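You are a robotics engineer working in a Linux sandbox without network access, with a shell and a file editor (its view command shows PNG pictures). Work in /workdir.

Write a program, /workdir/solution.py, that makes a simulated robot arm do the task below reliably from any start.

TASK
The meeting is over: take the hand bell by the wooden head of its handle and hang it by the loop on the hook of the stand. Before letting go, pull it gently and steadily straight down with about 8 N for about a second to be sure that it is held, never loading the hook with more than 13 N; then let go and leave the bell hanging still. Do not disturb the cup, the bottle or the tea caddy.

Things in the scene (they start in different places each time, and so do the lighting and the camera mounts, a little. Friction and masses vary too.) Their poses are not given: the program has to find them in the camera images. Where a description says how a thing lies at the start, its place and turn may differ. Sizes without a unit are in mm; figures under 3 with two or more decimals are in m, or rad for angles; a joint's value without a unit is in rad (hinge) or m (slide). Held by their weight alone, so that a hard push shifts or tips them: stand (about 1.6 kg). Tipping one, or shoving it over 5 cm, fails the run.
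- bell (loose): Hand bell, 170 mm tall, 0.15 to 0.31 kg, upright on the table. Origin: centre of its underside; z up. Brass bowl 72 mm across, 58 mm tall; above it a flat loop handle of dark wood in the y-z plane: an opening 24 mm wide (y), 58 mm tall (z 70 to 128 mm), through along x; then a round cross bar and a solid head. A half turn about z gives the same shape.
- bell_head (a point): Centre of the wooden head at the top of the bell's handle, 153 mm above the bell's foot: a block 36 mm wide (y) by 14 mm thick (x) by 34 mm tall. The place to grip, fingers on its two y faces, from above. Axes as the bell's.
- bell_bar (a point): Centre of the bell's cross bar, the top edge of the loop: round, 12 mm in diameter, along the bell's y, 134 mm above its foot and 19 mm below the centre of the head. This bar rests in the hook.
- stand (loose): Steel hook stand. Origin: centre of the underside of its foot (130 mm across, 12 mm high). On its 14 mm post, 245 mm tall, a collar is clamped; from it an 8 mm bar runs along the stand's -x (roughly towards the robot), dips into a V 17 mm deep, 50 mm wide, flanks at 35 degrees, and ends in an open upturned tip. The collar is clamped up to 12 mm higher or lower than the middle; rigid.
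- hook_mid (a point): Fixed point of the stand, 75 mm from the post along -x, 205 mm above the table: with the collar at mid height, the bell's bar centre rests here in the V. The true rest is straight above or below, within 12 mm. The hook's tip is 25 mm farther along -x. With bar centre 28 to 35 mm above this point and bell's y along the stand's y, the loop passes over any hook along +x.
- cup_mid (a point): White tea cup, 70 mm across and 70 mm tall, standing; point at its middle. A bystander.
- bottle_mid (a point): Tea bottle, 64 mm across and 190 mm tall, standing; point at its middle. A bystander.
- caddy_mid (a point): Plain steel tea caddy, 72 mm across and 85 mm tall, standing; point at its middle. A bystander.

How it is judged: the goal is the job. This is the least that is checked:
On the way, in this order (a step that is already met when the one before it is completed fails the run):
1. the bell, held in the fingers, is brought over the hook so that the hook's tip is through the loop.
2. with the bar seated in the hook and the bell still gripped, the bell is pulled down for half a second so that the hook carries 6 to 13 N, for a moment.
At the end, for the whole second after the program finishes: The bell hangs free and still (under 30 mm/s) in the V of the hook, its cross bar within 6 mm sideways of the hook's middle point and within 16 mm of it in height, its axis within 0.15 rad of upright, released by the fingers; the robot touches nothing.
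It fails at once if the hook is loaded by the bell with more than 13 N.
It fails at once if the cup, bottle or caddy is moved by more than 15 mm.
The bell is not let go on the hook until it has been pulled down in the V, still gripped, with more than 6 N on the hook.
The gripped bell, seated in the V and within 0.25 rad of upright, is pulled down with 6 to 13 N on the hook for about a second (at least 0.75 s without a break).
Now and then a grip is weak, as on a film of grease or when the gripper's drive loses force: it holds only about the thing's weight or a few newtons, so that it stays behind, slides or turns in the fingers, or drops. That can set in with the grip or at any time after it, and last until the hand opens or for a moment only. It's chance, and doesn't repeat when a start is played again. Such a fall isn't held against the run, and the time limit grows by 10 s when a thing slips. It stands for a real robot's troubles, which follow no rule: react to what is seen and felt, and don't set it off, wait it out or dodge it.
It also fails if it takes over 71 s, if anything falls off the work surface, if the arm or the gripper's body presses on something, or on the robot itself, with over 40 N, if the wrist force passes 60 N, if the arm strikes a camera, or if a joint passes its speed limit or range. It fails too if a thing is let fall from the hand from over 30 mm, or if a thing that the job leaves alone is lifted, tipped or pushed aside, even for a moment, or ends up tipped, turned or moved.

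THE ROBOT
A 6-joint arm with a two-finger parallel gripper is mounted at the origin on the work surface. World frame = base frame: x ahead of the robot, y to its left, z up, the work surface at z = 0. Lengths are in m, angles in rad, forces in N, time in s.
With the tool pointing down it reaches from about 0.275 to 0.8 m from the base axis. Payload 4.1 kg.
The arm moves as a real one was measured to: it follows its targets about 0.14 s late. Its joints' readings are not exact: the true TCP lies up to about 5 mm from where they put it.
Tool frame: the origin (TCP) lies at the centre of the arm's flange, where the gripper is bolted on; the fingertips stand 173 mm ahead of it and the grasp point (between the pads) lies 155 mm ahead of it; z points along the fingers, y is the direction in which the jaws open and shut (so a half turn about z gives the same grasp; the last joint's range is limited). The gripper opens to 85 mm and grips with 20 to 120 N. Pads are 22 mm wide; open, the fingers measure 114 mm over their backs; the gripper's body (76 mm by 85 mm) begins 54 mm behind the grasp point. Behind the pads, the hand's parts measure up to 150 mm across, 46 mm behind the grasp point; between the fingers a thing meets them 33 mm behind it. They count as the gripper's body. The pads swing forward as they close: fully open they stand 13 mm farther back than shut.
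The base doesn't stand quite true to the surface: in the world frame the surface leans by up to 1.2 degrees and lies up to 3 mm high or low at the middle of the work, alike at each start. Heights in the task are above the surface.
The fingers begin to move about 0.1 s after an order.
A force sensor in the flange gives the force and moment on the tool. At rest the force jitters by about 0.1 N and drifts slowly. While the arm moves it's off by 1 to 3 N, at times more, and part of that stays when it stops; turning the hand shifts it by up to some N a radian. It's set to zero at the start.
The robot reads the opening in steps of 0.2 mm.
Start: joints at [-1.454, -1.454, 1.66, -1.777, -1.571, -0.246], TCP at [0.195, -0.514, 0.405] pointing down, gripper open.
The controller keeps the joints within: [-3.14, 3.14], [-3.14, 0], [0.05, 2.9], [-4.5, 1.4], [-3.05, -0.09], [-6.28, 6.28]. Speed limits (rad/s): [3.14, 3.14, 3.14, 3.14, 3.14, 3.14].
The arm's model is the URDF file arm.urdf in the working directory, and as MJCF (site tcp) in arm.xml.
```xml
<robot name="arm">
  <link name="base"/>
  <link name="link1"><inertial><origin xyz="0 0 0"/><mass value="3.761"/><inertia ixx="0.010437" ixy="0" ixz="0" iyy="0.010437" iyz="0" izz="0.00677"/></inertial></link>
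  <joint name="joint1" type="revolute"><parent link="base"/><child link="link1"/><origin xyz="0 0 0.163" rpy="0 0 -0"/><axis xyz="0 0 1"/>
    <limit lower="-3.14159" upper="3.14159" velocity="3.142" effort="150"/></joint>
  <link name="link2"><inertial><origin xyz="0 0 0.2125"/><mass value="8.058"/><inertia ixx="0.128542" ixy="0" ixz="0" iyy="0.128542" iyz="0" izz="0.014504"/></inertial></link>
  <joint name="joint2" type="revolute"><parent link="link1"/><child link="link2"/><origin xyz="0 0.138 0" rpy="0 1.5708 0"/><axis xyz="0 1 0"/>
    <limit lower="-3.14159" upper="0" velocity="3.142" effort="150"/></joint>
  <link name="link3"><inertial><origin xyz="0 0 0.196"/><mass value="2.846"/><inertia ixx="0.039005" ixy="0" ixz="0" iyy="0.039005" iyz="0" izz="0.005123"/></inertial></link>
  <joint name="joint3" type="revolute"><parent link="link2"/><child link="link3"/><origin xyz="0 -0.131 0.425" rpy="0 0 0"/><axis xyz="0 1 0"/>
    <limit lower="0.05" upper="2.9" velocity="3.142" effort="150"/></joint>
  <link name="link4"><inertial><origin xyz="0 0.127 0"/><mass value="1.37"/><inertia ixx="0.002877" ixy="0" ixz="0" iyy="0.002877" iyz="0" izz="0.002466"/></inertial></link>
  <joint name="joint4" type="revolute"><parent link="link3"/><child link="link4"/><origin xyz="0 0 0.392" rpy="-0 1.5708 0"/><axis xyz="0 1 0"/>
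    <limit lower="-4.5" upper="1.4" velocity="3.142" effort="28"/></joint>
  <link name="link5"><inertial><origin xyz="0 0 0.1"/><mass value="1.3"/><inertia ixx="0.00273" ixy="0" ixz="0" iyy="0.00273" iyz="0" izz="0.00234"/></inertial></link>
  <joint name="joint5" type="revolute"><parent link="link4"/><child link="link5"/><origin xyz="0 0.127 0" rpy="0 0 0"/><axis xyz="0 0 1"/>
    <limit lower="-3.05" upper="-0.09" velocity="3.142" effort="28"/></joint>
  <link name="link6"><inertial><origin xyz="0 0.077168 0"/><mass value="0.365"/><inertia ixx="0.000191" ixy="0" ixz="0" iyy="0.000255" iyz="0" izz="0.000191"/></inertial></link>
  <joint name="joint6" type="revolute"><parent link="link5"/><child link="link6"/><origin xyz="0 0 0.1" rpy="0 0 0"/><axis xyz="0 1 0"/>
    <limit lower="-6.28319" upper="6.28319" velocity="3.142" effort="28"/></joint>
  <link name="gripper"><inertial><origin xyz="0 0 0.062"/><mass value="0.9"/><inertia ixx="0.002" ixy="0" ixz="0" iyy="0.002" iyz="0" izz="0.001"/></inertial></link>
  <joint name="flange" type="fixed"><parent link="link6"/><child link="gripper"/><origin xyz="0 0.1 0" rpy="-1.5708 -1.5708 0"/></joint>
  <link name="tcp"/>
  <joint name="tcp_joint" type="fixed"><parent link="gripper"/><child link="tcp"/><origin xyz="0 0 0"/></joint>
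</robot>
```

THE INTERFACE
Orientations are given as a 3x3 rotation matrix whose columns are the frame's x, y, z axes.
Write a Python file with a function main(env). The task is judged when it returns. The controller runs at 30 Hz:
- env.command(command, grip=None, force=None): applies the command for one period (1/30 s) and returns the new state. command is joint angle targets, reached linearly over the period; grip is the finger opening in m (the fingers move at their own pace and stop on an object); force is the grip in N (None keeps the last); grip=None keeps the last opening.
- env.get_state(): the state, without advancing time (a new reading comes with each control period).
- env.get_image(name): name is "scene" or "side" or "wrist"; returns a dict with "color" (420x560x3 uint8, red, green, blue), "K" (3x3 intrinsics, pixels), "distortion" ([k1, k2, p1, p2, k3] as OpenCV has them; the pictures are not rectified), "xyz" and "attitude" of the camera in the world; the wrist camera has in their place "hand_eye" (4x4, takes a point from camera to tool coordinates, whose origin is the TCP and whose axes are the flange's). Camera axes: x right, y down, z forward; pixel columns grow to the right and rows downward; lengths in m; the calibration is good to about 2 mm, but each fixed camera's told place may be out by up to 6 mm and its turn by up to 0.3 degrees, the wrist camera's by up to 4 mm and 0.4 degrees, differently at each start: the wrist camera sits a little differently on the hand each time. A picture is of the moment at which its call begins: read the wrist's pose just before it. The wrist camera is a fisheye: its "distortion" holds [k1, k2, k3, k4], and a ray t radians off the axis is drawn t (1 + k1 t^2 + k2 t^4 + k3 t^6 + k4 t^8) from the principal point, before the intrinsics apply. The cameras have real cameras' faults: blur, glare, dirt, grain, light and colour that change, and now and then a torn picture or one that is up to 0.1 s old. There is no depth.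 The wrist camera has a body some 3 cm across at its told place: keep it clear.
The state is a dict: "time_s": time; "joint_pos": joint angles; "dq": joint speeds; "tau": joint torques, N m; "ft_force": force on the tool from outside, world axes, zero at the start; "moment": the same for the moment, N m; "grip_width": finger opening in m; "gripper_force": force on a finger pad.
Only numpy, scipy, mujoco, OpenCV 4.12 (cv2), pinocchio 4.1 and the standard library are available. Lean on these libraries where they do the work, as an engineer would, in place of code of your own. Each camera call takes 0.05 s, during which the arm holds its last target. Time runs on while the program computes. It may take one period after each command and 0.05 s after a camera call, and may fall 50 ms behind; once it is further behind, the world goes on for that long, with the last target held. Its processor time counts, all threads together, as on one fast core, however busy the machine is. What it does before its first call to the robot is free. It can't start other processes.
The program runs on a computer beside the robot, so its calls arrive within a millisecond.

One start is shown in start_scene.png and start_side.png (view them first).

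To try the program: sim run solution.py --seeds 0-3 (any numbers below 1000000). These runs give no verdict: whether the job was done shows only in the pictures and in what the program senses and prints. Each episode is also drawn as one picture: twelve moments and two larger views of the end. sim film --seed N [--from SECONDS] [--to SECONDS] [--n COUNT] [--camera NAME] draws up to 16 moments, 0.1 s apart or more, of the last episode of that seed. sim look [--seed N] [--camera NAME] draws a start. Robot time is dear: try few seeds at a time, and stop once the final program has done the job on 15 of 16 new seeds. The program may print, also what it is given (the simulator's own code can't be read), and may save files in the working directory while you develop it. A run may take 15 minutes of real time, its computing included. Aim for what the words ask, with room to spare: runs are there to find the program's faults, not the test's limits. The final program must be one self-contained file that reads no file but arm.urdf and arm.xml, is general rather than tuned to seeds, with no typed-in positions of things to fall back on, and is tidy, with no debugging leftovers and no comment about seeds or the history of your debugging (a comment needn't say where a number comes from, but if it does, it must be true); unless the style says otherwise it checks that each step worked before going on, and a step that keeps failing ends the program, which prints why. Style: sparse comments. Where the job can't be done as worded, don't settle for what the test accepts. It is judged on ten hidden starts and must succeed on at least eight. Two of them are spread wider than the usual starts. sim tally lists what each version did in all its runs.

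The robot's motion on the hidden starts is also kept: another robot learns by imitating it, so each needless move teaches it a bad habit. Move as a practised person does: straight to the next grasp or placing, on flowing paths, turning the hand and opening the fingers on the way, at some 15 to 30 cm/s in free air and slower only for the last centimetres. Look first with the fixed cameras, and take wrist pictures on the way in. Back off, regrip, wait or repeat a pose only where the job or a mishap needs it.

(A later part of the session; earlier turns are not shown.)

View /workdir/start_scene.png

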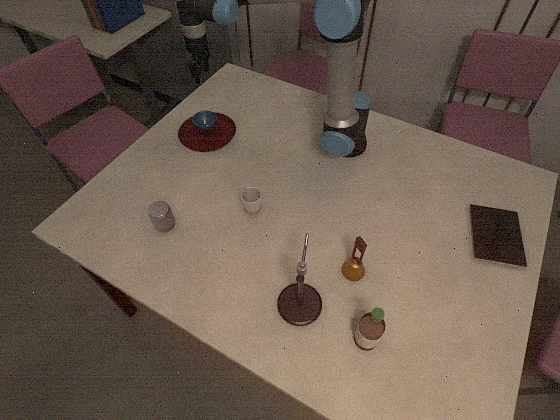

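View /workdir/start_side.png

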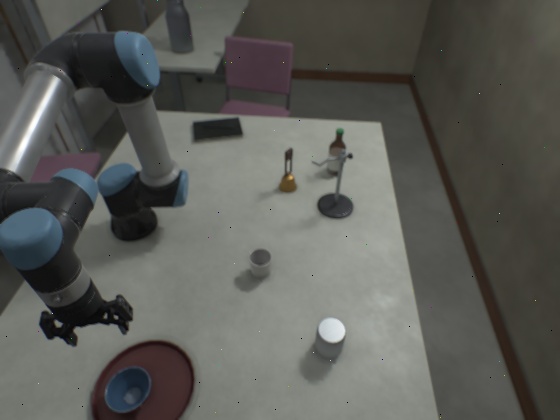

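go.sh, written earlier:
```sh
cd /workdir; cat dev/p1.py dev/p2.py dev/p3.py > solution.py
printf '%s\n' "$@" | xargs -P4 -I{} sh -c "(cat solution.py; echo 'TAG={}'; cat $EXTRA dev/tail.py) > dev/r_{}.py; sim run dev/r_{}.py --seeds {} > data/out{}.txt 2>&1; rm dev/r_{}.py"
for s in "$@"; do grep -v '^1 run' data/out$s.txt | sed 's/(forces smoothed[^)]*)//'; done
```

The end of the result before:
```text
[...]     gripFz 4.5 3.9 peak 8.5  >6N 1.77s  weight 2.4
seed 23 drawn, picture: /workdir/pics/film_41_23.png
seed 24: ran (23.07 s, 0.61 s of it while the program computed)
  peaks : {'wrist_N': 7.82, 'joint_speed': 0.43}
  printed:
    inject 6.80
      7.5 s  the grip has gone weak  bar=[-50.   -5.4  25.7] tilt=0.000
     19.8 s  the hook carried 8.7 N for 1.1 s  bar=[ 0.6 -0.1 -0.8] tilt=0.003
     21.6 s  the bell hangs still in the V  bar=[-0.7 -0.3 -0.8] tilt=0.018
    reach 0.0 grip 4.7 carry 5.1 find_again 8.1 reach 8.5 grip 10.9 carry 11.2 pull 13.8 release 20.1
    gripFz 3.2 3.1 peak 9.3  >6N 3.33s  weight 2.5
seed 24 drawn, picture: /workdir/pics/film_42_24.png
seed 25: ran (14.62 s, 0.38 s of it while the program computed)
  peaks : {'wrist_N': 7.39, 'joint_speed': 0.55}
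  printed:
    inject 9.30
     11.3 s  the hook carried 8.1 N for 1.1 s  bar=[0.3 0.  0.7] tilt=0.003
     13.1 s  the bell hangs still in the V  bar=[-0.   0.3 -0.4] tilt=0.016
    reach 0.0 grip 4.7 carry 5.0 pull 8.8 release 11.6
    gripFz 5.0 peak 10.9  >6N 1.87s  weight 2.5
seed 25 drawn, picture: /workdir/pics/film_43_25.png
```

```bash
cd /workdir; python dev/show.py 23 | awk '$1<8'; python dev/show.py 24 | awk '$1<8'; cp pics/z.png pics/z24.png; python dev/show.py 24 14.8 20.2 3; python dev/show.py 22 10.6 12.1 2; python dev/show.py 22 | awk '$1>6&&$1<12' | tail -12; python - <<'E'
import pickle,numpy as np,cv2
r=[]
for s in (21,22):
    L=pickle.load(open(f'data/run{s}.pkl','rb'))
    r.append(np.hstack([e['color'][...,::-1] for e in L['end']]))
r.append(np.hstack([v[1]['color'][...,::-1] for t,v in L['views'] if 9<t<12 and v[0]=='wrist'][-3:]))
cv2.imwrite('pics/w.png',np.vstack(r))
E
```

View /workdir/pics/w.png

View /workdir/pics/z24.png

```text
0.00 pads  q=0.76 v=0 age=0.000 [53.0  3.8] [0.0 0.0 0.0] [0.0 0.0] 0.000
2.86 bell  q=0.26 v=232 age=0.017 [55.0  0.2] [ 524.3 -266.6  147.7] [11.2 -3.4] 0.982
3.14 bell  q=0.89 v=125 age=0.044 [101.0   5.5] [ 530.2 -267.6  147.8] [ 9.7 -0.6] 0.986
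3.33 bell  q=0.88 v=154 age=0.013 [164.0   1.8] [ 532.1 -266.3  146.6] [ 7.5 -0.7] 0.997
3.51 bell  q=0.88 v=131 age=0.005 [165.0   0.1] [ 532.2 -266.2  146.4] [ 6.7 -0.5] 1.001
4.69 bell  q=0.86 v=91 age=0.000 [154.0   0.8] [  0.2   0.1 156.4] [-1.3  3.8] -0.008
5.14 bell  q=0.90 v=244 age=0.000 [150.0   0.3] [  0.4   0.1 156.0] [1.2 4.1] -0.011
5.56 bell  q=0.91 v=248 age=0.000 [138.0   0.1] [  0.6   0.1 155.8] [2.5 3.9] -0.013
5.97 bell  q=0.92 v=258 age=0.000 [139.0   0.1] [  0.7   0.1 155.6] [3.3 3.7] -0.014
6.42 bell  q=0.94 v=263 age=0.000 [139.0   0.1] [  0.8   0.1 155.5] [4.2 3.4] -0.015
6.42 stand q=0.39 v=263 age=0.003 [241.0   0.4] [640.1 137.4 204.5] 4.5 -0.316
6.58 bell  q=0.87 v=194 age=0.000 [139.0   0.1] [  0.9   0.1 155.4] [5.2 3.3] -0.015
6.58 stand q=0.57 v=194 age=0.013 [198.0   3.1] [642.5 138.7 204.9] 4.6 -0.312
6.89 bell  q=0.91 v=72 age=0.000 [134.0   0.0] [  0.9   0.1 155.4] [4.6 3.3] -0.016
6.89 stand q=0.75 v=72 age=0.032 [162.0   3.9] [641.3 137.4 203.9] 4.5 -0.299
7.14 stand q=0.76 v=90 age=-0.023 [140.0   0.8] [641.9 137.8 204.0] 4.4 -0.300
7.14 stand q=0.83 v=15 age=0.010 [136.0   0.9] [642.9 137.7 204.1] 4.3 -0.300
7.14 stand q=0.86 v=2 age=0.003 [136.0   0.9] [643.5 137.5 204.0] 4.2 -0.301
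0.00 pads  q=0.65 v=0 age=0.000 [78.0  3.4] [0.0 0.0 0.0] [0.0 0.0] 0.000
3.60 bell  q=0.66 v=267 age=0.023 [93.0  0.4] [509.9 133.6 148.0] [11.7  4.3] 3.056
3.92 bell  q=0.79 v=117 age=0.034 [100.0   4.7] [510.0 139.1 147.1] [9.1 3.1] 3.052
4.10 bell  q=0.86 v=148 age=0.000 [147.0   2.0] [510.8 141.0 146.1] [ 7.2 -0.3] 3.047
4.28 bell  q=0.87 v=134 age=-0.005 [159.0   0.5] [510.6 141.1 146.2] [ 5.7 -2.5] 3.038
5.47 bell  q=0.80 v=93 age=0.000 [116.0   1.2] [ -0.3  -0.4 155.7] [-4.4 -0.9] -3.134
5.47 bell  q=0.80 v=93 age=0.000 [116.0   1.5] [  0.1  -0.2 155.1] [-2.6  0.2] -3.139
5.47 bell  q=0.79 v=93 age=0.000 [116.0   9.0] [ -0.3  -0.3 156.1] [-4.5  0.5] -3.139
5.47 bell  q=0.80 v=93 age=0.000 [113.0   0.9] [  0.5  -0.2 154.1] [-0.9 -0.2] -3.140
5.92 bell  q=0.89 v=250 age=0.000 [115.0   0.8] [ -0.1  -0.3 156.0] [ 0.7 -0.8] -3.129
6.40 bell  q=0.92 v=270 age=0.000 [115.0   0.2] [ -0.2  -0.3 156.4] [ 2.2 -0.4] -3.125
6.40 stand q=0.37 v=270 age=-0.024 [204.0   1.1] [604.2 -96.5 199.4] 0.5 0.014
6.58 bell  q=0.91 v=175 age=0.000 [113.0   0.2] [ -0.3  -0.2 156.8] [ 2.6 -0.0] -3.122
6.58 stand q=0.57 v=175 age=-0.031 [152.0   2.5] [604.9 -94.6 199.7] 0.5 0.000
6.80 bell  q=0.92 v=97 age=0.000 [109.0   0.0] [ -0.3  -0.2 156.7] [2.8 0.1] -3.119
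6.80 stand q=0.66 v=97 age=0.000 [164.0   6.6] [606.0 -90.4 199.8] 0.7 0.014
7.05 stand q=0.80 v=96 age=-0.028 [149.0   1.1] [606.0 -90.4 200.3] 0.7 0.016
7.05 stand q=0.83 v=17 age=0.006 [143.0   0.7] [606.7 -90.5 200.3] 0.5 0.017
7.05 stand q=0.85 v=2 age=0.002 [142.0   0.7] [607.1 -90.5 200.5] 0.5 0.018
14.89 [608.9 -91.0] 223.94 223.97 [ 1.0 -2.7 -3.6] [-0.3  8.2  0.3] 35.4 70
14.99 [608.9 -91.0] 223.59 223.65 [ 0.9 -2.9 -3.6] [-0.3  8.2  0.3] 35.4 70
15.09 [608.9 -91.0] 223.24 223.33 [ 1.1 -2.4 -3.1] [-0.3  8.0  0.3] 35.4 70
15.19 [609.0 -91.0] 222.89 223.10 [ 0.3 -2.4 -2.1] [-0.1  7.5  0.4] 35.4 70
15.29 [608.9 -91.0] 222.55 222.92 [-0.9 -2.5  0.0] [0.2 7.2 0.6] 35.4 70
15.39 [608.9 -91.0] 222.34 222.81 [-1.7 -2.6  1.4] [0.3 6.7 0.7] 35.4 70
15.49 [608.8 -91.0] 222.23 222.68 [-1.5 -2.3  2.1] [0.2 5.9 0.7] 35.4 71
15.59 [608.7 -91.0] 222.10 222.59 [-1.5 -2.6  2.7] [-0.2  5.5  0.4] 35.4 71
15.69 [608.6 -91.0] 221.99 222.55 [-1.8 -2.7  3.1] [-0.3  5.3  0.3] 35.4 71
15.79 [608.6 -91.0] 221.90 222.47 [-1.9 -3.1  3.4] [-0.4  5.2  0.3] 35.4 71
15.89 [608.5 -91.0] 221.85 222.46 [-2.0 -3.3  3.5] [-0.4  5.1  0.3] 35.4 71
15.99 [608.4 -91.0] 221.81 222.36 [-2.0 -3.0  3.5] [-0.4  5.5  0.2] 35.4 71
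16.09 [608.3 -91.0] 221.78 222.31 [-2.6 -3.2  3.4] [-0.5  5.5  0.3] 35.4 71
16.19 [608.2 -91.0] 221.75 222.26 [-1.7 -3.5  2.8] [-0.6  5.3  0.2] 35.4 71
16.29 [608.1 -91.0] 221.69 222.22 [-2.2 -3.4  2.7] [-0.6  5.6  0.2] 35.4 71
16.39 [608.1 -91.0] 221.59 222.16 [-2.5 -3.3  3.0] [-0.6  5.5  0.2] 35.4 71
16.49 [608.0 -91.0] 221.48 222.05 [-2.4 -3.6  3.2] [-0.6  5.4  0.2] 35.4 71
16.59 [608.0 -91.0] 221.40 222.01 [-2.5 -3.6  3.3] [-0.5  5.4  0.3] 35.4 71
16.69 [607.9 -91.0] 221.31 221.95 [-2.9 -3.5  3.6] [-0.5  5.3  0.3] 35.4 71
16.79 [607.8 -91.0] 221.25 221.89 [-2.9 -3.5  3.8] [-0.5  5.3  0.3] 35.4 71
16.89 [607.7 -91.0] 221.22 221.83 [-2.6 -3.4  3.5] [-0.5  5.3  0.2] 35.4 71
16.99 [607.7 -91.0] 221.20 221.93 [ 3.9 -3.6  2.9] [-0.7 -2.6  0.3] 35.1 63
17.09 [608.1 -91.0] 221.52 222.08 [ 4.3 -2.9  3.1] [-0.2 -2.4  0.5] 35.1 71
17.19 [608.4 -91.0] 221.83 222.17 [ 4.6 -2.9  2.1] [-0.1 -1.6  0.6] 35.1 71
17.29 [608.8 -91.0] 222.09 222.31 [ 3.7 -3.2  0.7] [-0.1 -0.5  0.6] 35.1 71
17.39 [609.1 -91.0] 222.30 222.44 [ 2.5 -3.2 -0.1] [-0.2  1.7  0.6] 35.1 71
17.49 [609.5 -91.0] 222.46 222.45 [ 0.3 -3.2 -0.2] [-0.2  4.7  0.5] 35.1 71
17.59 [609.6 -91.0] 222.35 222.48 [-1.3 -3.1 -0.9] [-0.2  6.9  0.4] 35.1 71
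17.69 [609.6 -91.0] 222.07 222.40 [-2.8 -3.2  0.3] [-0.1  8.0  0.5] 35.1 71
17.79 [609.4 -91.0] 222.03 222.32 [-3.4 -2.4  1.5] [0.2 7.7 0.7] 35.1 71
17.89 [609.2 -91.0] 222.05 222.32 [-2.2 -3.0  1.1] [-0.1  6.3  0.5] 35.1 71
17.99 [609.2 -91.0] 221.84 222.34 [-0.7 -3.2  0.8] [-0.5  4.8  0.2] 35.1 71
18.09 [609.3 -91.0] 221.68 222.26 [-1.0 -2.7  1.6] [-0.4  4.4  0.3] 35.1 71
18.19 [609.4 -91.0] 221.53 222.19 [-2.4 -2.9  2.9] [-0.1  5.0  0.5] 35.1 71
18.29 [609.3 -91.0] 221.41 222.13 [-3.5 -2.1  3.4] [0.2 5.4 0.7] 35.1 71
18.39 [609.2 -91.0] 221.39 222.05 [-3.1 -2.2  4.3] [0.3 5.0 0.8] 35.1 71
18.49 [609.2 -91.0] 221.37 222.06 [-2.5 -2.4  3.9] [0.0 4.1 0.6] 35.1 71
18.59 [609.2 -91.0] 221.29 222.05 [-1.5 -2.5  3.9] [-0.1  3.4  0.5] 35.1 71
18.69 [609.2 -91.0] 221.23 222.07 [-1.8 -2.6  4.2] [-0.0  3.4  0.5] 35.1 71
18.79 [609.3 -91.0] 221.16 222.01 [-2.8 -2.5  5.2] [0.1 3.9 0.7] 35.1 71
18.89 [609.2 -91.0] 221.14 221.95 [-2.9 -2.1  5.6] [0.3 4.1 0.8] 35.1 71
18.99 [609.2 -91.0] 221.15 221.94 [-2.3 -2.5  5.2] [0.3 3.7 0.8] 35.1 71
19.09 [609.1 -91.0] 221.13 221.95 [-2.0 -2.6  4.8] [0.1 3.2 0.6] 35.1 72
19.19 [609.2 -91.0] 221.11 221.95 [-1.7 -2.3  4.9] [0.0 2.9 0.6] 35.1 72
19.29 [609.2 -91.0] 221.08 221.93 [-2.1 -2.3  5.4] [0.1 3.2 0.6] 35.1 72
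19.39 [609.2 -91.0] 221.08 221.92 [-2.7 -2.7  5.6] [0.2 3.6 0.7] 35.1 71
19.49 [609.2 -91.0] 221.08 221.94 [-2.7 -2.4  5.9] [0.2 3.5 0.8] 35.1 71
19.59 [609.1 -91.0] 221.08 221.93 [-2.3 -2.6  5.5] [0.1 3.1 0.7] 35.1 72
19.69 [609.2 -91.0] 221.07 221.91 [-1.8 -2.8  5.3] [0.1 2.9 0.7] 35.1 72
19.79 [609.2 -91.0] 221.06 221.90 [-2.5 -2.8  5.7] [0.1 3.1 0.6] 35.1 72
19.94 [609.2 -91.0] 221.38 221.91 [-2.5 -2.6  5.3] [0.1 3.3 0.7] 35.1 72
20.04 [609.2 -91.0] 221.67 222.02 [-1.1 -2.8  3.5] [-0.1  3.3  0.5] 35.1 72
20.14 [609.2 -91.0] 221.78 222.14 [-0.5 -2.7  2.1] [-0.2  3.8  0.5] 35.1 71
10.65 [ 379.7 -245.3] 31.15 35.34 [ 4.1 -3.0  1.4] [ 0.4  7.9 -1.0] 64.0 0
10.87 [ 379.8 -245.3] 31.10 31.39 [ 3.0 -2.7  2.1] [ 0.5  7.7 -0.9] 64.0 0
10.93 [ 380.2 -244.7] 30.65 31.21 [ 2.7 -3.6  2.1] [ 0.5  7.8 -1.0] 64.0 0
11.00 [ 381.5 -243.1] 29.43 30.95 [ 2.8 -3.0  2.1] [ 0.5  7.8 -1.0] 64.0 0
11.07 [ 383.2 -241.0] 27.78 30.28 [ 4.3 -2.9  2.0] [ 0.5  7.8 -1.0] 64.0 0
11.13 [ 385.0 -238.8] 26.07 29.11 [ 4.0 -3.3  1.7] [ 0.5  7.8 -1.0] 64.0 0
11.20 [ 386.7 -236.6] 24.35 27.64 [ 4.5 -2.9  1.5] [ 0.5  7.9 -1.0] 64.0 0
11.27 [ 388.5 -234.4] 22.65 26.02 [ 3.8 -3.7  2.0] [ 0.5  7.9 -1.1] 64.0 0
11.33 [ 390.0 -232.6] 21.19 24.36 [ 3.3 -2.8  2.0] [ 0.5  7.8 -0.9] 64.0 0
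11.40 [ 390.8 -231.6] 20.43 22.76 [ 3.5 -3.2  2.0] [ 0.5  7.8 -1.0] 64.0 0
11.47 [ 390.9 -231.4] 20.27 21.52 [ 3.6 -3.0  0.7] [ 0.4  7.9 -1.0] 64.0 0
11.53 [ 390.9 -231.4] 20.27 20.81 [ 3.4 -3.7  0.8] [ 0.4  7.8 -1.0] 64.0 0
11.60 [ 390.9 -231.4] 20.27 20.47 [ 3.6 -3.3  1.5] [ 0.4  7.9 -1.0] 64.0 0
11.67 [ 390.9 -231.4] 20.27 20.36 [ 3.4 -3.4  1.6] [ 0.5  7.8 -1.0] 55.8 0
11.73 [ 390.9 -231.4] 20.27 20.30 [ 3.2 -3.8  1.5] [ 0.5  7.9 -1.0] 45.8 0
11.80 [ 390.9 -231.4] 20.27 20.27 [ 3.0 -3.9  1.3] [ 0.4  7.9 -1.2] 35.9 0
11.87 [ 390.9 -231.4] 20.27 20.32 [ 2.8 -3.1  3.2] [ 0.5  6.2 -0.5] 29.1 19
11.93 [ 390.9 -231.4] 20.27 20.31 [ 3.0 -3.6  2.9] [ 0.2  6.4 -1.2] 28.9 19
12.00 [ 390.9 -231.4] 20.27 20.33 [ 3.0 -3.8  3.1] [ 0.3  6.2 -1.2] 28.4 26
12.07 [ 390.9 -231.4] 20.27 20.34 [ 2.8 -3.5  3.4] [ 0.2  5.6 -1.3] 28.1 32
7.07 bell  q=0.40 v=0 age=-0.000 [280.0   6.5] [ 449.1 -139.4  162.7] [-104.2 -143.5] 0.101
7.07 bell  q=0.24 v=0 age=0.000 [352.0   4.8] [ 574.3 -187.4    5.7] [ 811.0 -573.0] 2.420
7.07 bell  q=0.42 v=0 age=-0.000 [277.0   3.5] [ 451.0 -139.1  163.0] [ -92.5 -148.4] 0.056
7.07 bell  q=0.25 v=0 age=-0.000 [345.0   0.5] [ 586.4 -160.5    7.2] [ 921.9 -361.6] 2.790
7.07 bell  q=0.48 v=0 age=-0.000 [301.0  12.5] [ 469.2 -160.4  161.1] [  32.6 -271.2] 0.317
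7.07 bell  q=0.81 v=0 age=0.000 [334.0   3.7] [ 391.3 -228.7   10.1] [-558.7 -815.8] 0.510
7.07 bell  q=0.80 v=0 age=0.000 [332.0   3.7] [ 391.5 -229.0   10.8] [-556.9 -818.3] 0.598
7.07 bell  q=0.56 v=0 age=-0.000 [318.0   0.9] [ 484.9 -152.1  163.5] [ 127.0 -232.9] 0.149
9.87 bell  q=0.45 v=320 age=-0.000 [193.0   0.0] [ 391.0 -228.7   10.0] [-555.8 -817.8] 0.515
10.22 bell  q=0.55 v=110 age=0.010 [191.0   0.4] [ 392.2 -228.7   10.3] [-545.9 -824.7] 0.518
10.40 bell  q=0.56 v=152 age=0.002 [206.0   0.3] [ 391.9 -229.0   10.3] [-545.9 -824.7] 0.540
10.65 bell  q=0.52 v=94 age=-0.002 [231.0   0.6] [ 392.3 -229.3   10.3] [-541.8 -826.6] 0.497
```

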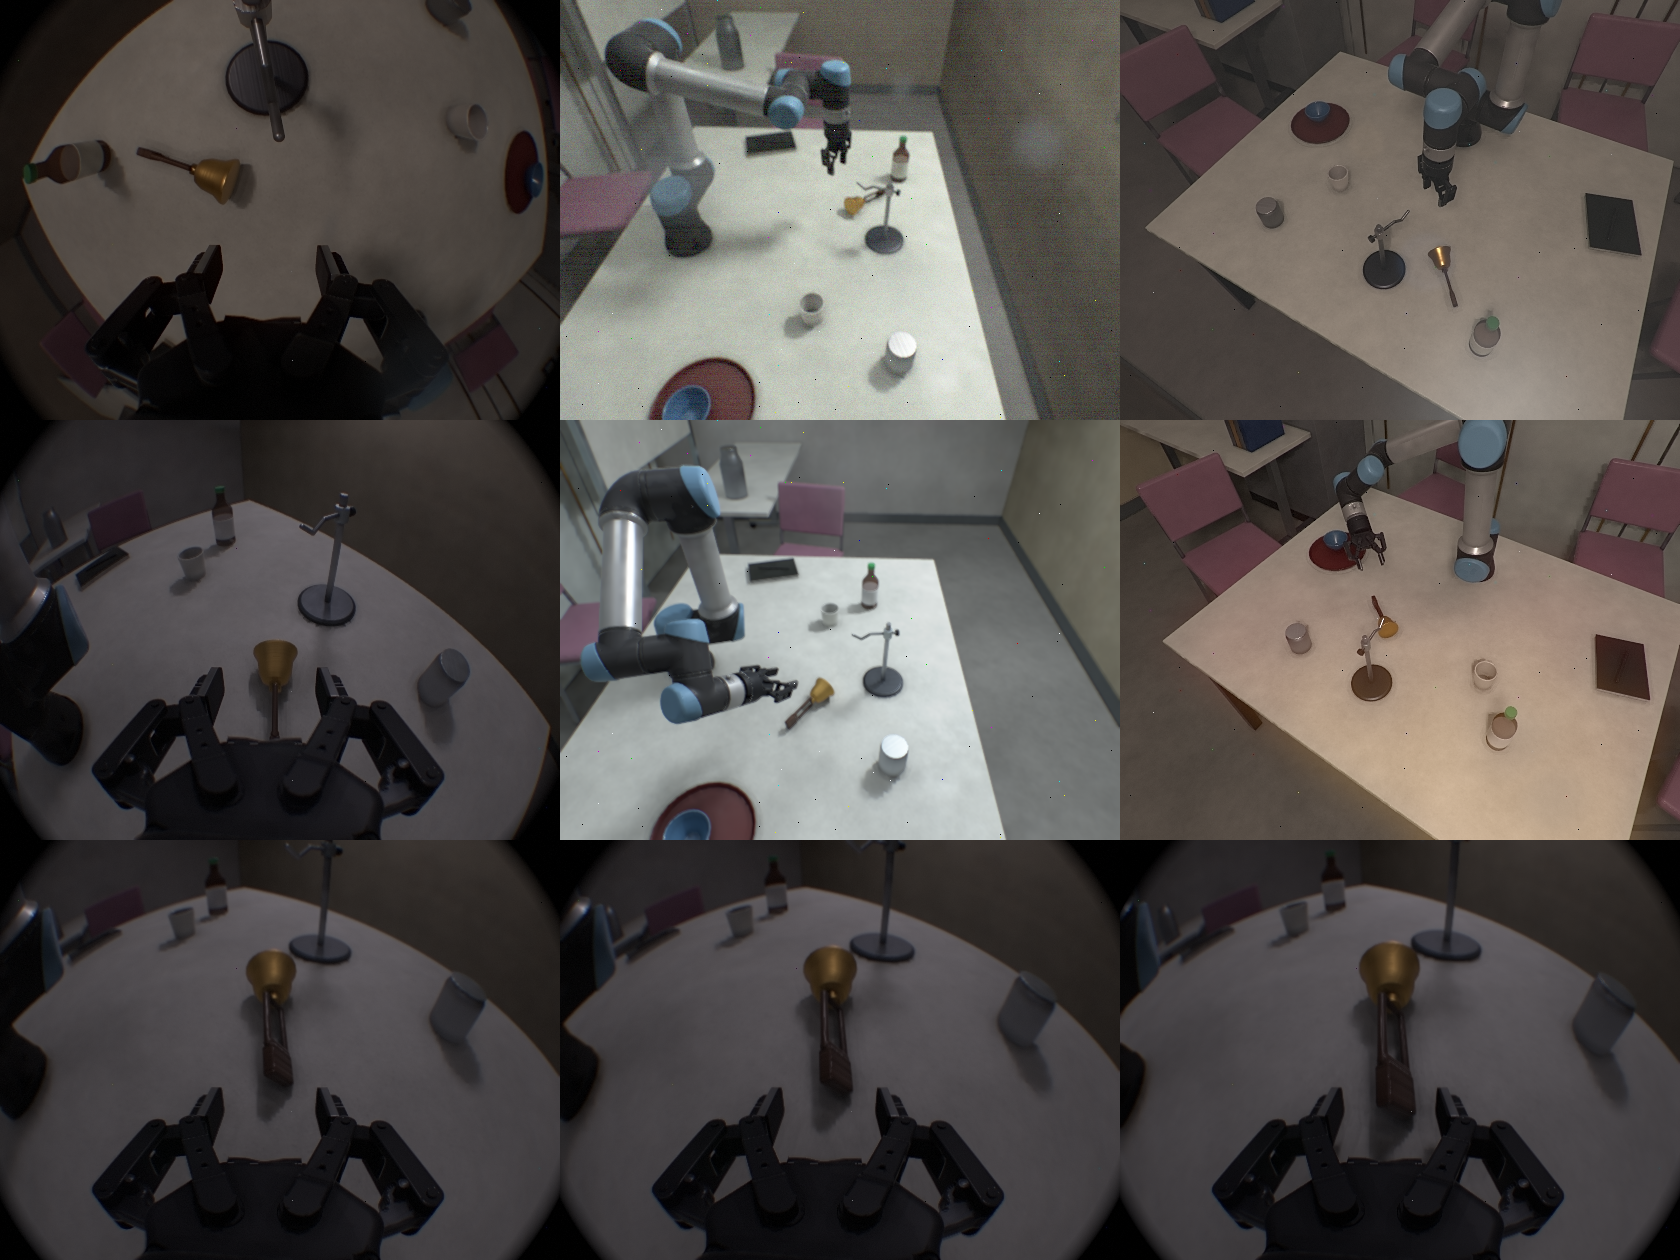

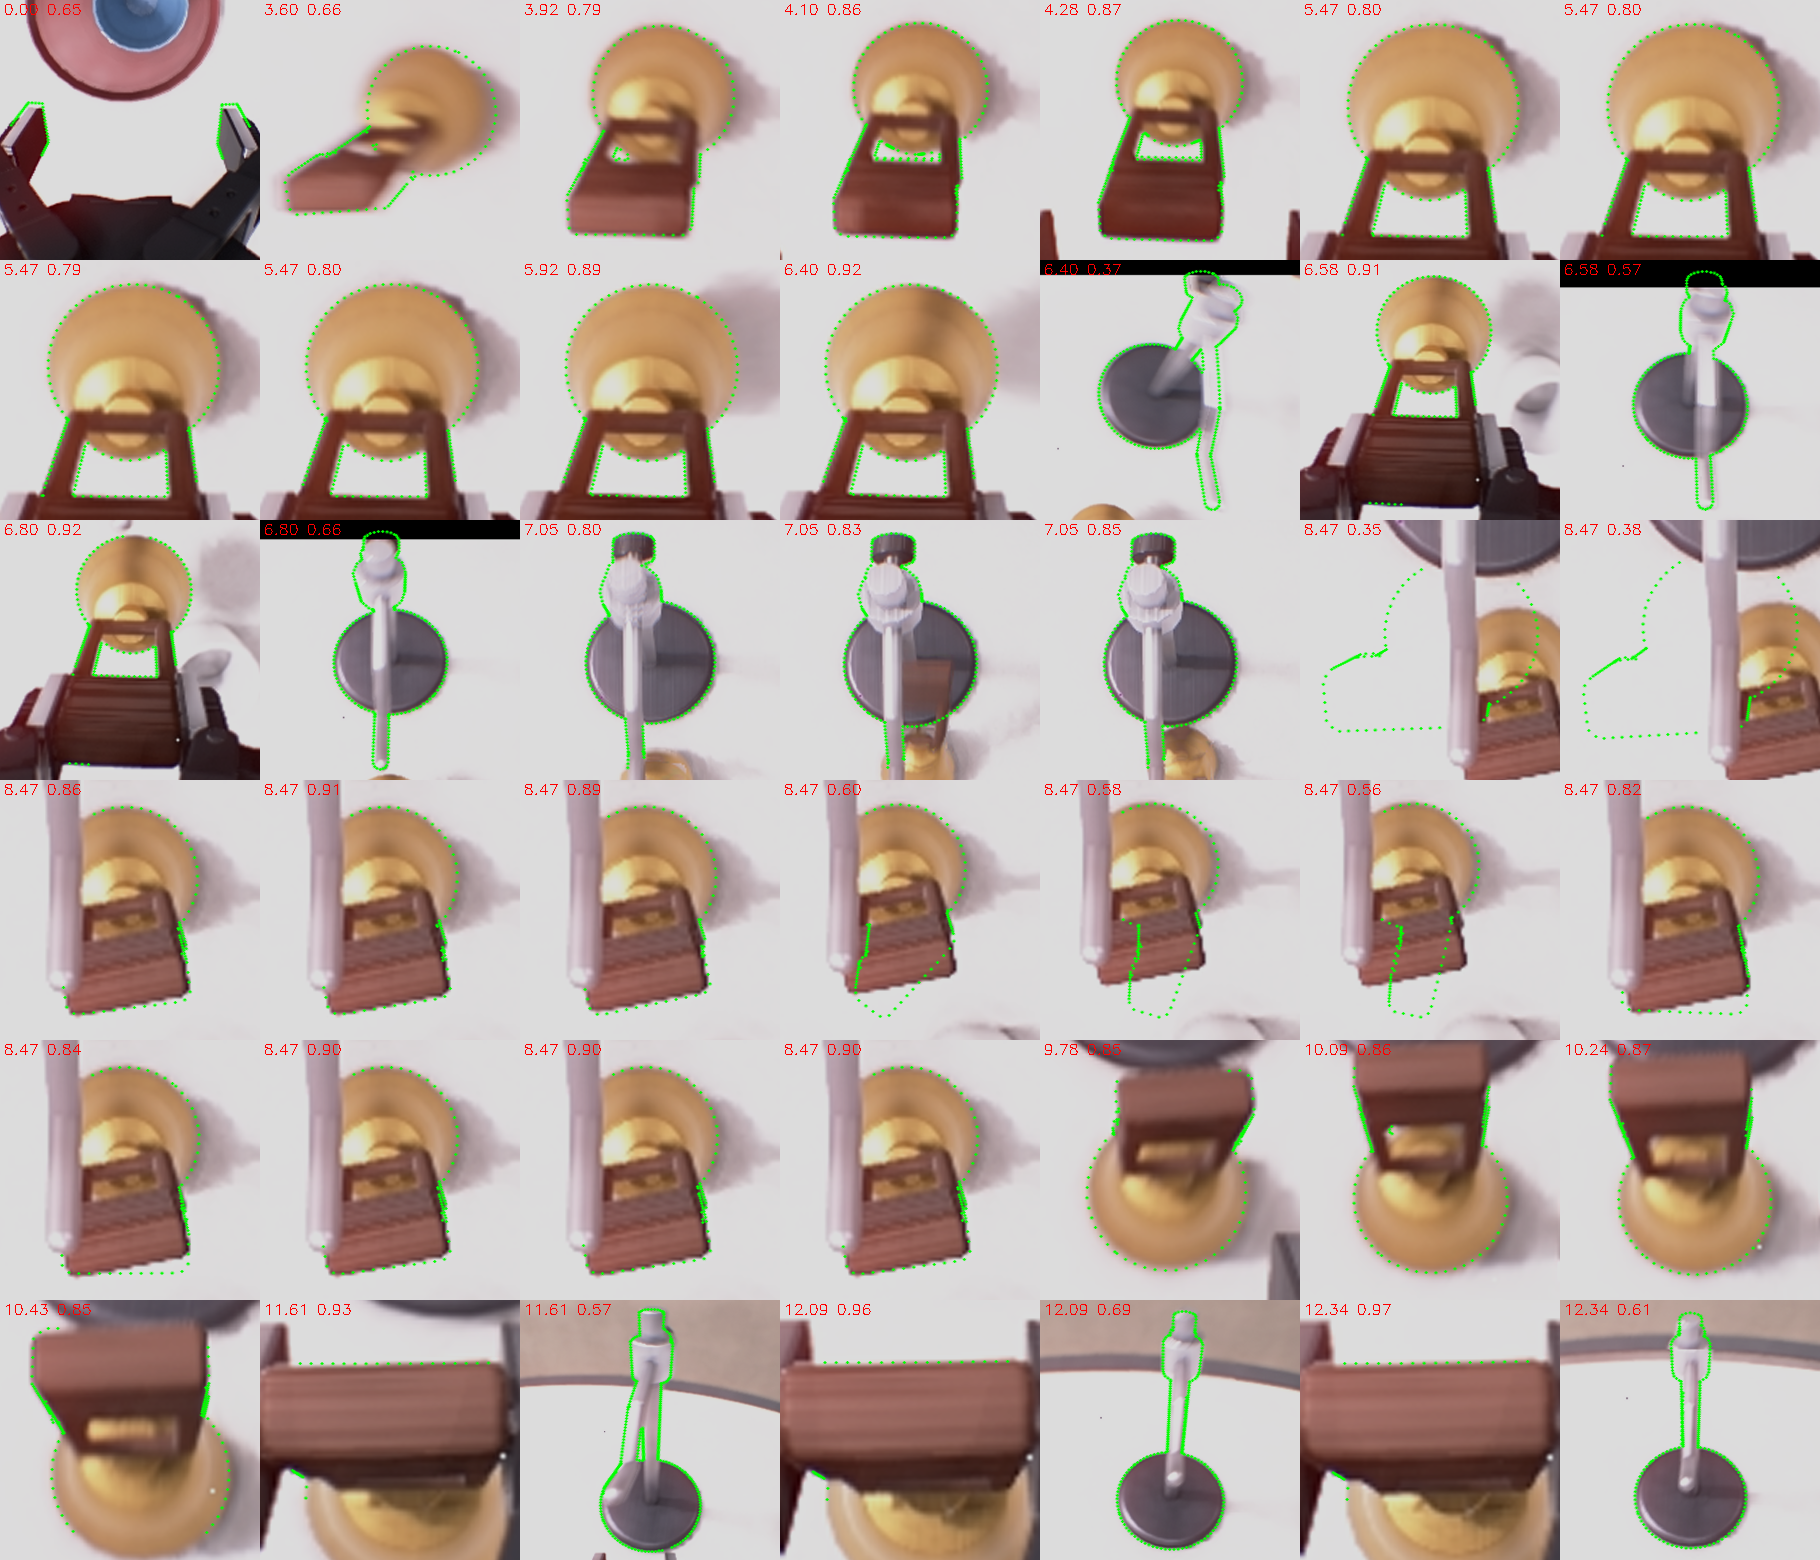

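```bash
cd /workdir; PYTHONPATH=dev python - <<'E'
from ed import ed
ed('dev/p1.py',"OUTER_REACH = 0.9\n","MOMENT_CENTRE = -0.1 * UP   # the measured moment acts about this point of the tool frame\nOUTER_REACH = 0.9\n")
s=open('dev/p3.py').read()
a=s.index("        R, head = self.bell()\n        below =");b=s.index("        arm.start(controls(*plan), slow=0.005)")
s=s[:a]+'''        R, head = self.bell()
        sole, tilt = head + R @ SOLE, np.arccos(min(R[2, 2], 1))
        below = np.r_[sole[:2], self.table + 0.005]
        body, obstacles = spheres(OPEN, scene.poses["bell"]), self.obstacles()

        def controls(spot, lift):
            goal = self.upright_pose(SOLE, spot, arm.target[3])
            way = []
            for u in np.linspace(0, 1, 4):
                least = spot[2] + lift + 0.036 * np.sin((1 - u) * tilt)
                place = np.r_[(1 - u) * sole[:2] + u * spot[:2], max(least, sole[2] + (0.1 + 0.5 * u) * (least - sole[2]))]
                way.append(self.holding_pose(SOLE, place, goal[3], (1 - u) * pitch + u * goal[4]))
            return [*way, goal]

        def cost(plan):
            path = controls(*plan)
            hemmed_in = max(crowding(np.array([path[-1], np.r_[path[-1][:4], 0]]), spheres(OPEN), obstacles).max(),
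                            crowding(path[-1][None], body, obstacles)[0])
            return path_cost([arm.target, *path], body, obstacles) + 5 * max(hemmed_in - 0.5, 0)

        pitch, plan = arm.target[4], (below, 0)
        if cost(plan) > 0.15:
            plan = min([plan] + [(below + distance * turn(yaw * UP) @ X, 0.008) for distance in (0.04, 0.08, 0.14)
                                 for yaw in np.arange(10) * np.pi / 5], key=cost)
'''+s[b:]
open('dev/p3.py','w').write(s)
ed('dev/p1.py',"REST = np","SOLE = -HEAD_HEIGHT * UP\nREST = np")
ed('dev/p3.py',
'''            lying = turn(yaw * UP) @ turn(1.74 * Y)
''','''            lying = [turn(yaw * UP) @ turn(1.71 * Y) @ turn(roll * UP) for roll in np.arange(4) * np.pi / 4]
''',"for R in (lying, leaning)]","for R in (*lying, leaning)]",
'''        yaw = near_yaw + wrap(heading(R[:, 1]) - np.pi / 2 - near_yaw, np.pi)
''','''        facing = heading(R[:, 2]) if self.lying() else heading(R[:, 1]) - np.pi / 2
        yaw = near_yaw + wrap(facing - near_yaw, np.pi)
''',"(self.table or 0) + 0.024","(self.table or 0) + 0.025",
"    def threaded(self):",'''    def lying(self):
        return self.bell()[0][2, 2] < 0.7

    def threaded(self):''',
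'''    def upright_pose(self, point, place, yaw):
        """The hand pose that holds the bell upright with the given point of it at a place."""
        r, t = self.scene.poses["bell"]
        pose = np.r_[place, yaw, -np.arctan2(r[0, 2], -r[2, 2])]
        return pose - shift(attitude(pose) @ (t + r @ point - REACH * UP))
''','''    def holding_pose(self, point, place, yaw, pitch):
        """The hand pose that puts a point of the held bell at a place."""
        r, t = self.scene.poses["bell"]
        pose = np.r_[place, yaw, pitch]
        return pose - shift(attitude(pose) @ (t + r @ point - REACH * UP))

    def upright_pose(self, point, place, yaw):
        axis = self.scene.poses["bell"][0][:, 2]
        return self.holding_pose(point, place, yaw, -np.arctan2(axis[0], -axis[2]))
''',
'''        if abs(self.bell()[0][2, 1]) > 0.5:
            raise Failure("the bell lies with a gripping face of its head on the table")
''','',
'scene.loosen("bell", [0.002] * 3 + [0.003, 0.003, 0.03])','scene.loosen("bell", [0.003] * 5 + [0.03])',
'''                arm.brake()
                seen = scene.update("bell", [arm.look("wrist", 3)], 0.45)''','''                arm.brake()
                seen = scene.update("bell", [arm.look("wrist", 3)], 0.4)''',
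'''        R, head = self.bell()
        self.regrip = not self.threaded() and (R[2, 2] < 0.9 or not -0.8 < slant < 0.4)
        if self.table is None:
            self.table = head[2] - HEAD_HEIGHT
''','''        self.regrip = self.lying() or abs(slant) > 0.4
        if self.table is None:
            self.table = self.bell()[1][2] - HEAD_HEIGHT
''',
'''        if abs(widths[-1] - HEAD_WIDTH) > 0.005:
            raise Mishap("the fingers did not close on the head")
        (R, p), (r, t) = arm.flange(), self.bell()
        r = R.T @ r
        r = turn(np.cross(r[:, 1], Y) * np.sign(r[1, 1])) @ r   # the pads square the head up
        scene.held = True
        scene.place("bell", r, (t - p) @ R * [1, 0, 1], [0.002, 0.001, 0.002, 0.01, 0.02, 0.02])
''','''        self.least_width = 0.01 if self.lying() else HEAD_WIDTH - 0.005   # a fallen head may lie on edge
        if not self.least_width < widths[-1] < HEAD_WIDTH + 0.006:
            raise Mishap("the fingers did not close on the head")
        (R, p), (r, t), lying = arm.flange(), self.bell(), self.lying()
        r, t = R.T @ r, (t - p) @ R * [1, 0, 1]
        scene.held = True
        if lying:
            arm.wait(0.8)
            spread = [0.003] * 3 + [0.05] * 3
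            rolls = [(r @ turn(roll * UP), t) for roll in np.arange(10) * np.pi / 10]
            scene.place("bell", r, t, spread).find("bell", [arm.look("wrist")], rolls, spread)
        else:
            squared = turn(np.cross(r[:, 1], Y) * np.sign(r[1, 1])) @ r
            scene.place("bell", squared, t, [0.002, 0.001, 0.002, 0.01, 0.02, 0.02])
''',"self.table = self.gripped_at = None","self.table = self.gripped_at = self.least_width = None",
'self.arm.state["grip_width"] > HEAD_WIDTH - 0.005','self.arm.state["grip_width"] > self.least_width',
"        sightings = 0\n","        seen = False\n",
'sightings += scene.update("stand", [view], 0.65)','seen |= scene.update("stand", [view]) and arm.distance_left() < 0.11',
'''            if arm.distance_left() < 0.08 and sightings < 2:
                arm.brake()
                sightings += sum(scene.update("stand", [arm.look("wrist", 3)], 0.5) for _ in range(3))
                if sightings < 2:''','''            if not seen and arm.distance_left() < 0.08:
                arm.brake()
                seen = any(scene.update("stand", [arm.look("wrist", 3)], 0.45) for _ in range(3))
                if not seen:''',
"(t + r @ BAR) @ level","(t + r @ BAR - MOMENT_CENTRE) @ level",
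"3 * max(abs(push) - 0.7, 0)","4 * max(abs(push) - 0.6, 0)","0.0007 * push","0.001 * push","abs(felt[1]) < 2 else","abs(felt[1]) < 1.5 else",
'''        self.arm.brake()
        self.arm.wait(0.15)
''','''        self.arm.brake()
''')
ed('dev/p2.py','''(self.queue[0] - self.target)
        self.finish()
''','''(self.queue[0] - self.target)
        self.finish()
        self.wait(0.15)
''')
E
sed -i "s/25:('pull',1)/25:('tare',1)/" dev/inj.py; EXTRA=dev/inj.py bash dev/go.sh 21 22 23 24 25 26 27 29
```

```text
seed 21: stopped at 11.27 s: the arm or the gripper's body pressed on something with over 40 N (11.27 s, 1.88 s of it while the program computed)
  peaks : {'wrist_N': 4.36, 'joint_speed': 0.58}
  printed:
    inject 5.93
      6.1 s  the grip has gone weak  bar=[-104.3   51.5    3.5] tilt=0.005
seed 21 drawn, picture: /workdir/pics/film_46_21.png
seed 22: ran (28.35 s, 2.02 s of it while the program computed)
  peaks : {'wrist_N': 10.36, 'joint_speed': 0.56}
  printed:
    inject 5.92
      6.1 s  the grip has gone weak  bar=[-71.4  -1.3  27.3] tilt=0.003
     25.1 s  the hook carried 8.7 N for 1.1 s  bar=[-0.6 -0.1  0. ] tilt=0.002
     26.9 s  the bell hangs still in the V  bar=[-0.4 -0.1 -0.5] tilt=0.004
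    reach 0.0 grip 3.8 carry 4.2 find_again 6.7 reach 7.1 grip 11.7 put_down 12.9 reach 16.3 grip 18.7 carry 19.1 pull 21.8 release 25.4
    gripFz 4.6 4.5 5.2 peak 9.2  >6N 1.43s  weight 1.7
seed 22 drawn, picture: /workdir/pics/film_45_22.png
seed 23: ran (27.44 s, 0.64 s of it while the program computed)
  peaks : {'wrist_N': 9.54, 'joint_speed': 0.43}
  printed:
    inject 7.08
      7.3 s  the grip has gone weak  bar=[-41.1   0.9  27.3] tilt=0.002
     15.0 s  the grip has gone weak  bar=[-99.1  75.4 -72.2] tilt=0.017
     24.2 s  the hook carried 8.6 N for 1.1 s  bar=[-1.   0.1  0.7] tilt=0.002
     25.9 s  the bell hangs still in the V  bar=[-1.2  0.3  0. ] tilt=0.006
    reach 0.0 grip 4.0 carry 4.4 find_again 7.8 reach 8.2 grip 10.7 put_down 11.0 reach 13.0 grip 14.4 carry 14.7 put_down 15.3 reach 17.3 grip 17.7 carry 18.1 pull 20.9 release 24.4
    gripFz 3.9 2.4 11.3 3.9 peak 9.1  >6N 1.50s  weight 1.5
seed 23 drawn, picture: /workdir/pics/film_47_23.png
seed 24: ran (14.78 s, 0.4 s of it while the program computed)
  peaks : {'wrist_N': 15.41, 'joint_speed': 0.22}
  printed:
    inject 7.40
      7.6 s  the grip has gone weak  bar=[-14.8   0.   26.1] tilt=0.001
     11.5 s  the hook carried 8.8 N for 1.1 s  bar=[-0.2 -0.1  1.1] tilt=0.006
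     13.3 s  the bell hangs still in the V  bar=[-0.3  0.3 -0.9] tilt=0.004
    reach 0.0 grip 4.8 carry 5.1 centre 7.9 pull 8.6 release 11.8
    gripFz 3.8 peak 9.2  >6N 1.53s  weight 3.4
seed 24 drawn, picture: /workdir/pics/film_44_24.png
seed 25: ran (14.18 s, 0.38 s of it while the program computed)
  peaks : {'wrist_N': 6.36, 'joint_speed': 0.55}
  printed:
    inject 8.77
     10.9 s  the hook carried 8.7 N for 1.1 s  bar=[ 0.3 -0.2  2.3] tilt=0.001
     12.7 s  the bell hangs still in the V  bar=[ 0.5  0.1 -0.7] tilt=0.014
    reach 0.0 grip 4.7 carry 5.0 pull 8.8 release 11.2
    gripFz 4.9 peak 9.2  >6N 1.77s  weight 2.8
seed 25 drawn, picture: /workdir/pics/film_48_25.png
seed 26: ran (17.35 s, 0.65 s of it while the program computed)
  peaks : {'wrist_N': 6.59, 'joint_speed': 0.33}
  printed:
    inject 5.07
      5.3 s  the grip has gone weak  bar=[-77.6 -88.8   5.8] tilt=0.005
     14.1 s  the hook carried 8.7 N for 1.1 s  bar=[-0.7 -0.1 -0.3] tilt=0.003
     15.8 s  the bell hangs still in the V  bar=[-0.5  0.1  0.1] tilt=0.012
    reach 0.0 grip 3.9 carry 4.2 find_again 5.8 reach 6.2 grip 7.8 carry 8.2 pull 10.8 release 14.3
    gripFz 4.7 6.6 peak 9.2  >6N 1.37s  weight 2.0
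seed 26 drawn, picture: /workdir/pics/film_49_26.png
seed 27: ran (26.69 s, 1.99 s of it while the program computed)
  peaks : {'wrist_N': 15.08, 'joint_speed': 0.61}
  printed:
    inject 4.85
      5.2 s  the grip has gone weak  bar=[-93.1  -7.1  21.9] tilt=0.005
     23.4 s  the hook carried 8.7 N for 1.1 s  bar=[-0.1 -0.1  0.8] tilt=0.002
     25.2 s  the bell hangs still in the V  bar=[ 0.  -0.1  0.5] tilt=0.005
    reach 0.0 grip 3.3 carry 3.7 find_again 5.7 reach 6.1 grip 10.7 put_down 11.9 reach 15.1 grip 17.4 carry 17.8 pull 20.5 release 23.7
    gripFz 6.3 3.2 5.7 peak 9.1  >6N 1.70s  weight 0.7
seed 27 drawn, picture: /workdir/pics/film_50_27.png
seed 29: ran (31.73 s, 2.23 s of it while the program computed)
  peaks : {'wrist_N': 10.16, 'joint_speed': 0.67}
  printed:
    inject 7.38
      7.6 s  the grip has gone weak  bar=[-46.7  -1.2  27.7] tilt=0.004
     28.4 s  the hook carried 8.8 N for 1.1 s  bar=[-1.1 -0.   0.4] tilt=0.002
     30.2 s  the bell hangs still in the V  bar=[-0.9  0.2  0.1] tilt=0.008
    reach 0.0 grip 5.1 carry 5.5 find_again 8.1 reach 8.5 grip 13.1 put_down 14.5 find_again 17.5 reach 18.7 grip 21.7 carry 22.1 pull 25.0 release 28.7
    gripFz 4.7 0.8 5.0 peak 9.5  >6N 1.57s  weight 2.5
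seed 29 drawn, picture: /workdir/pics/film_51_29.png
```

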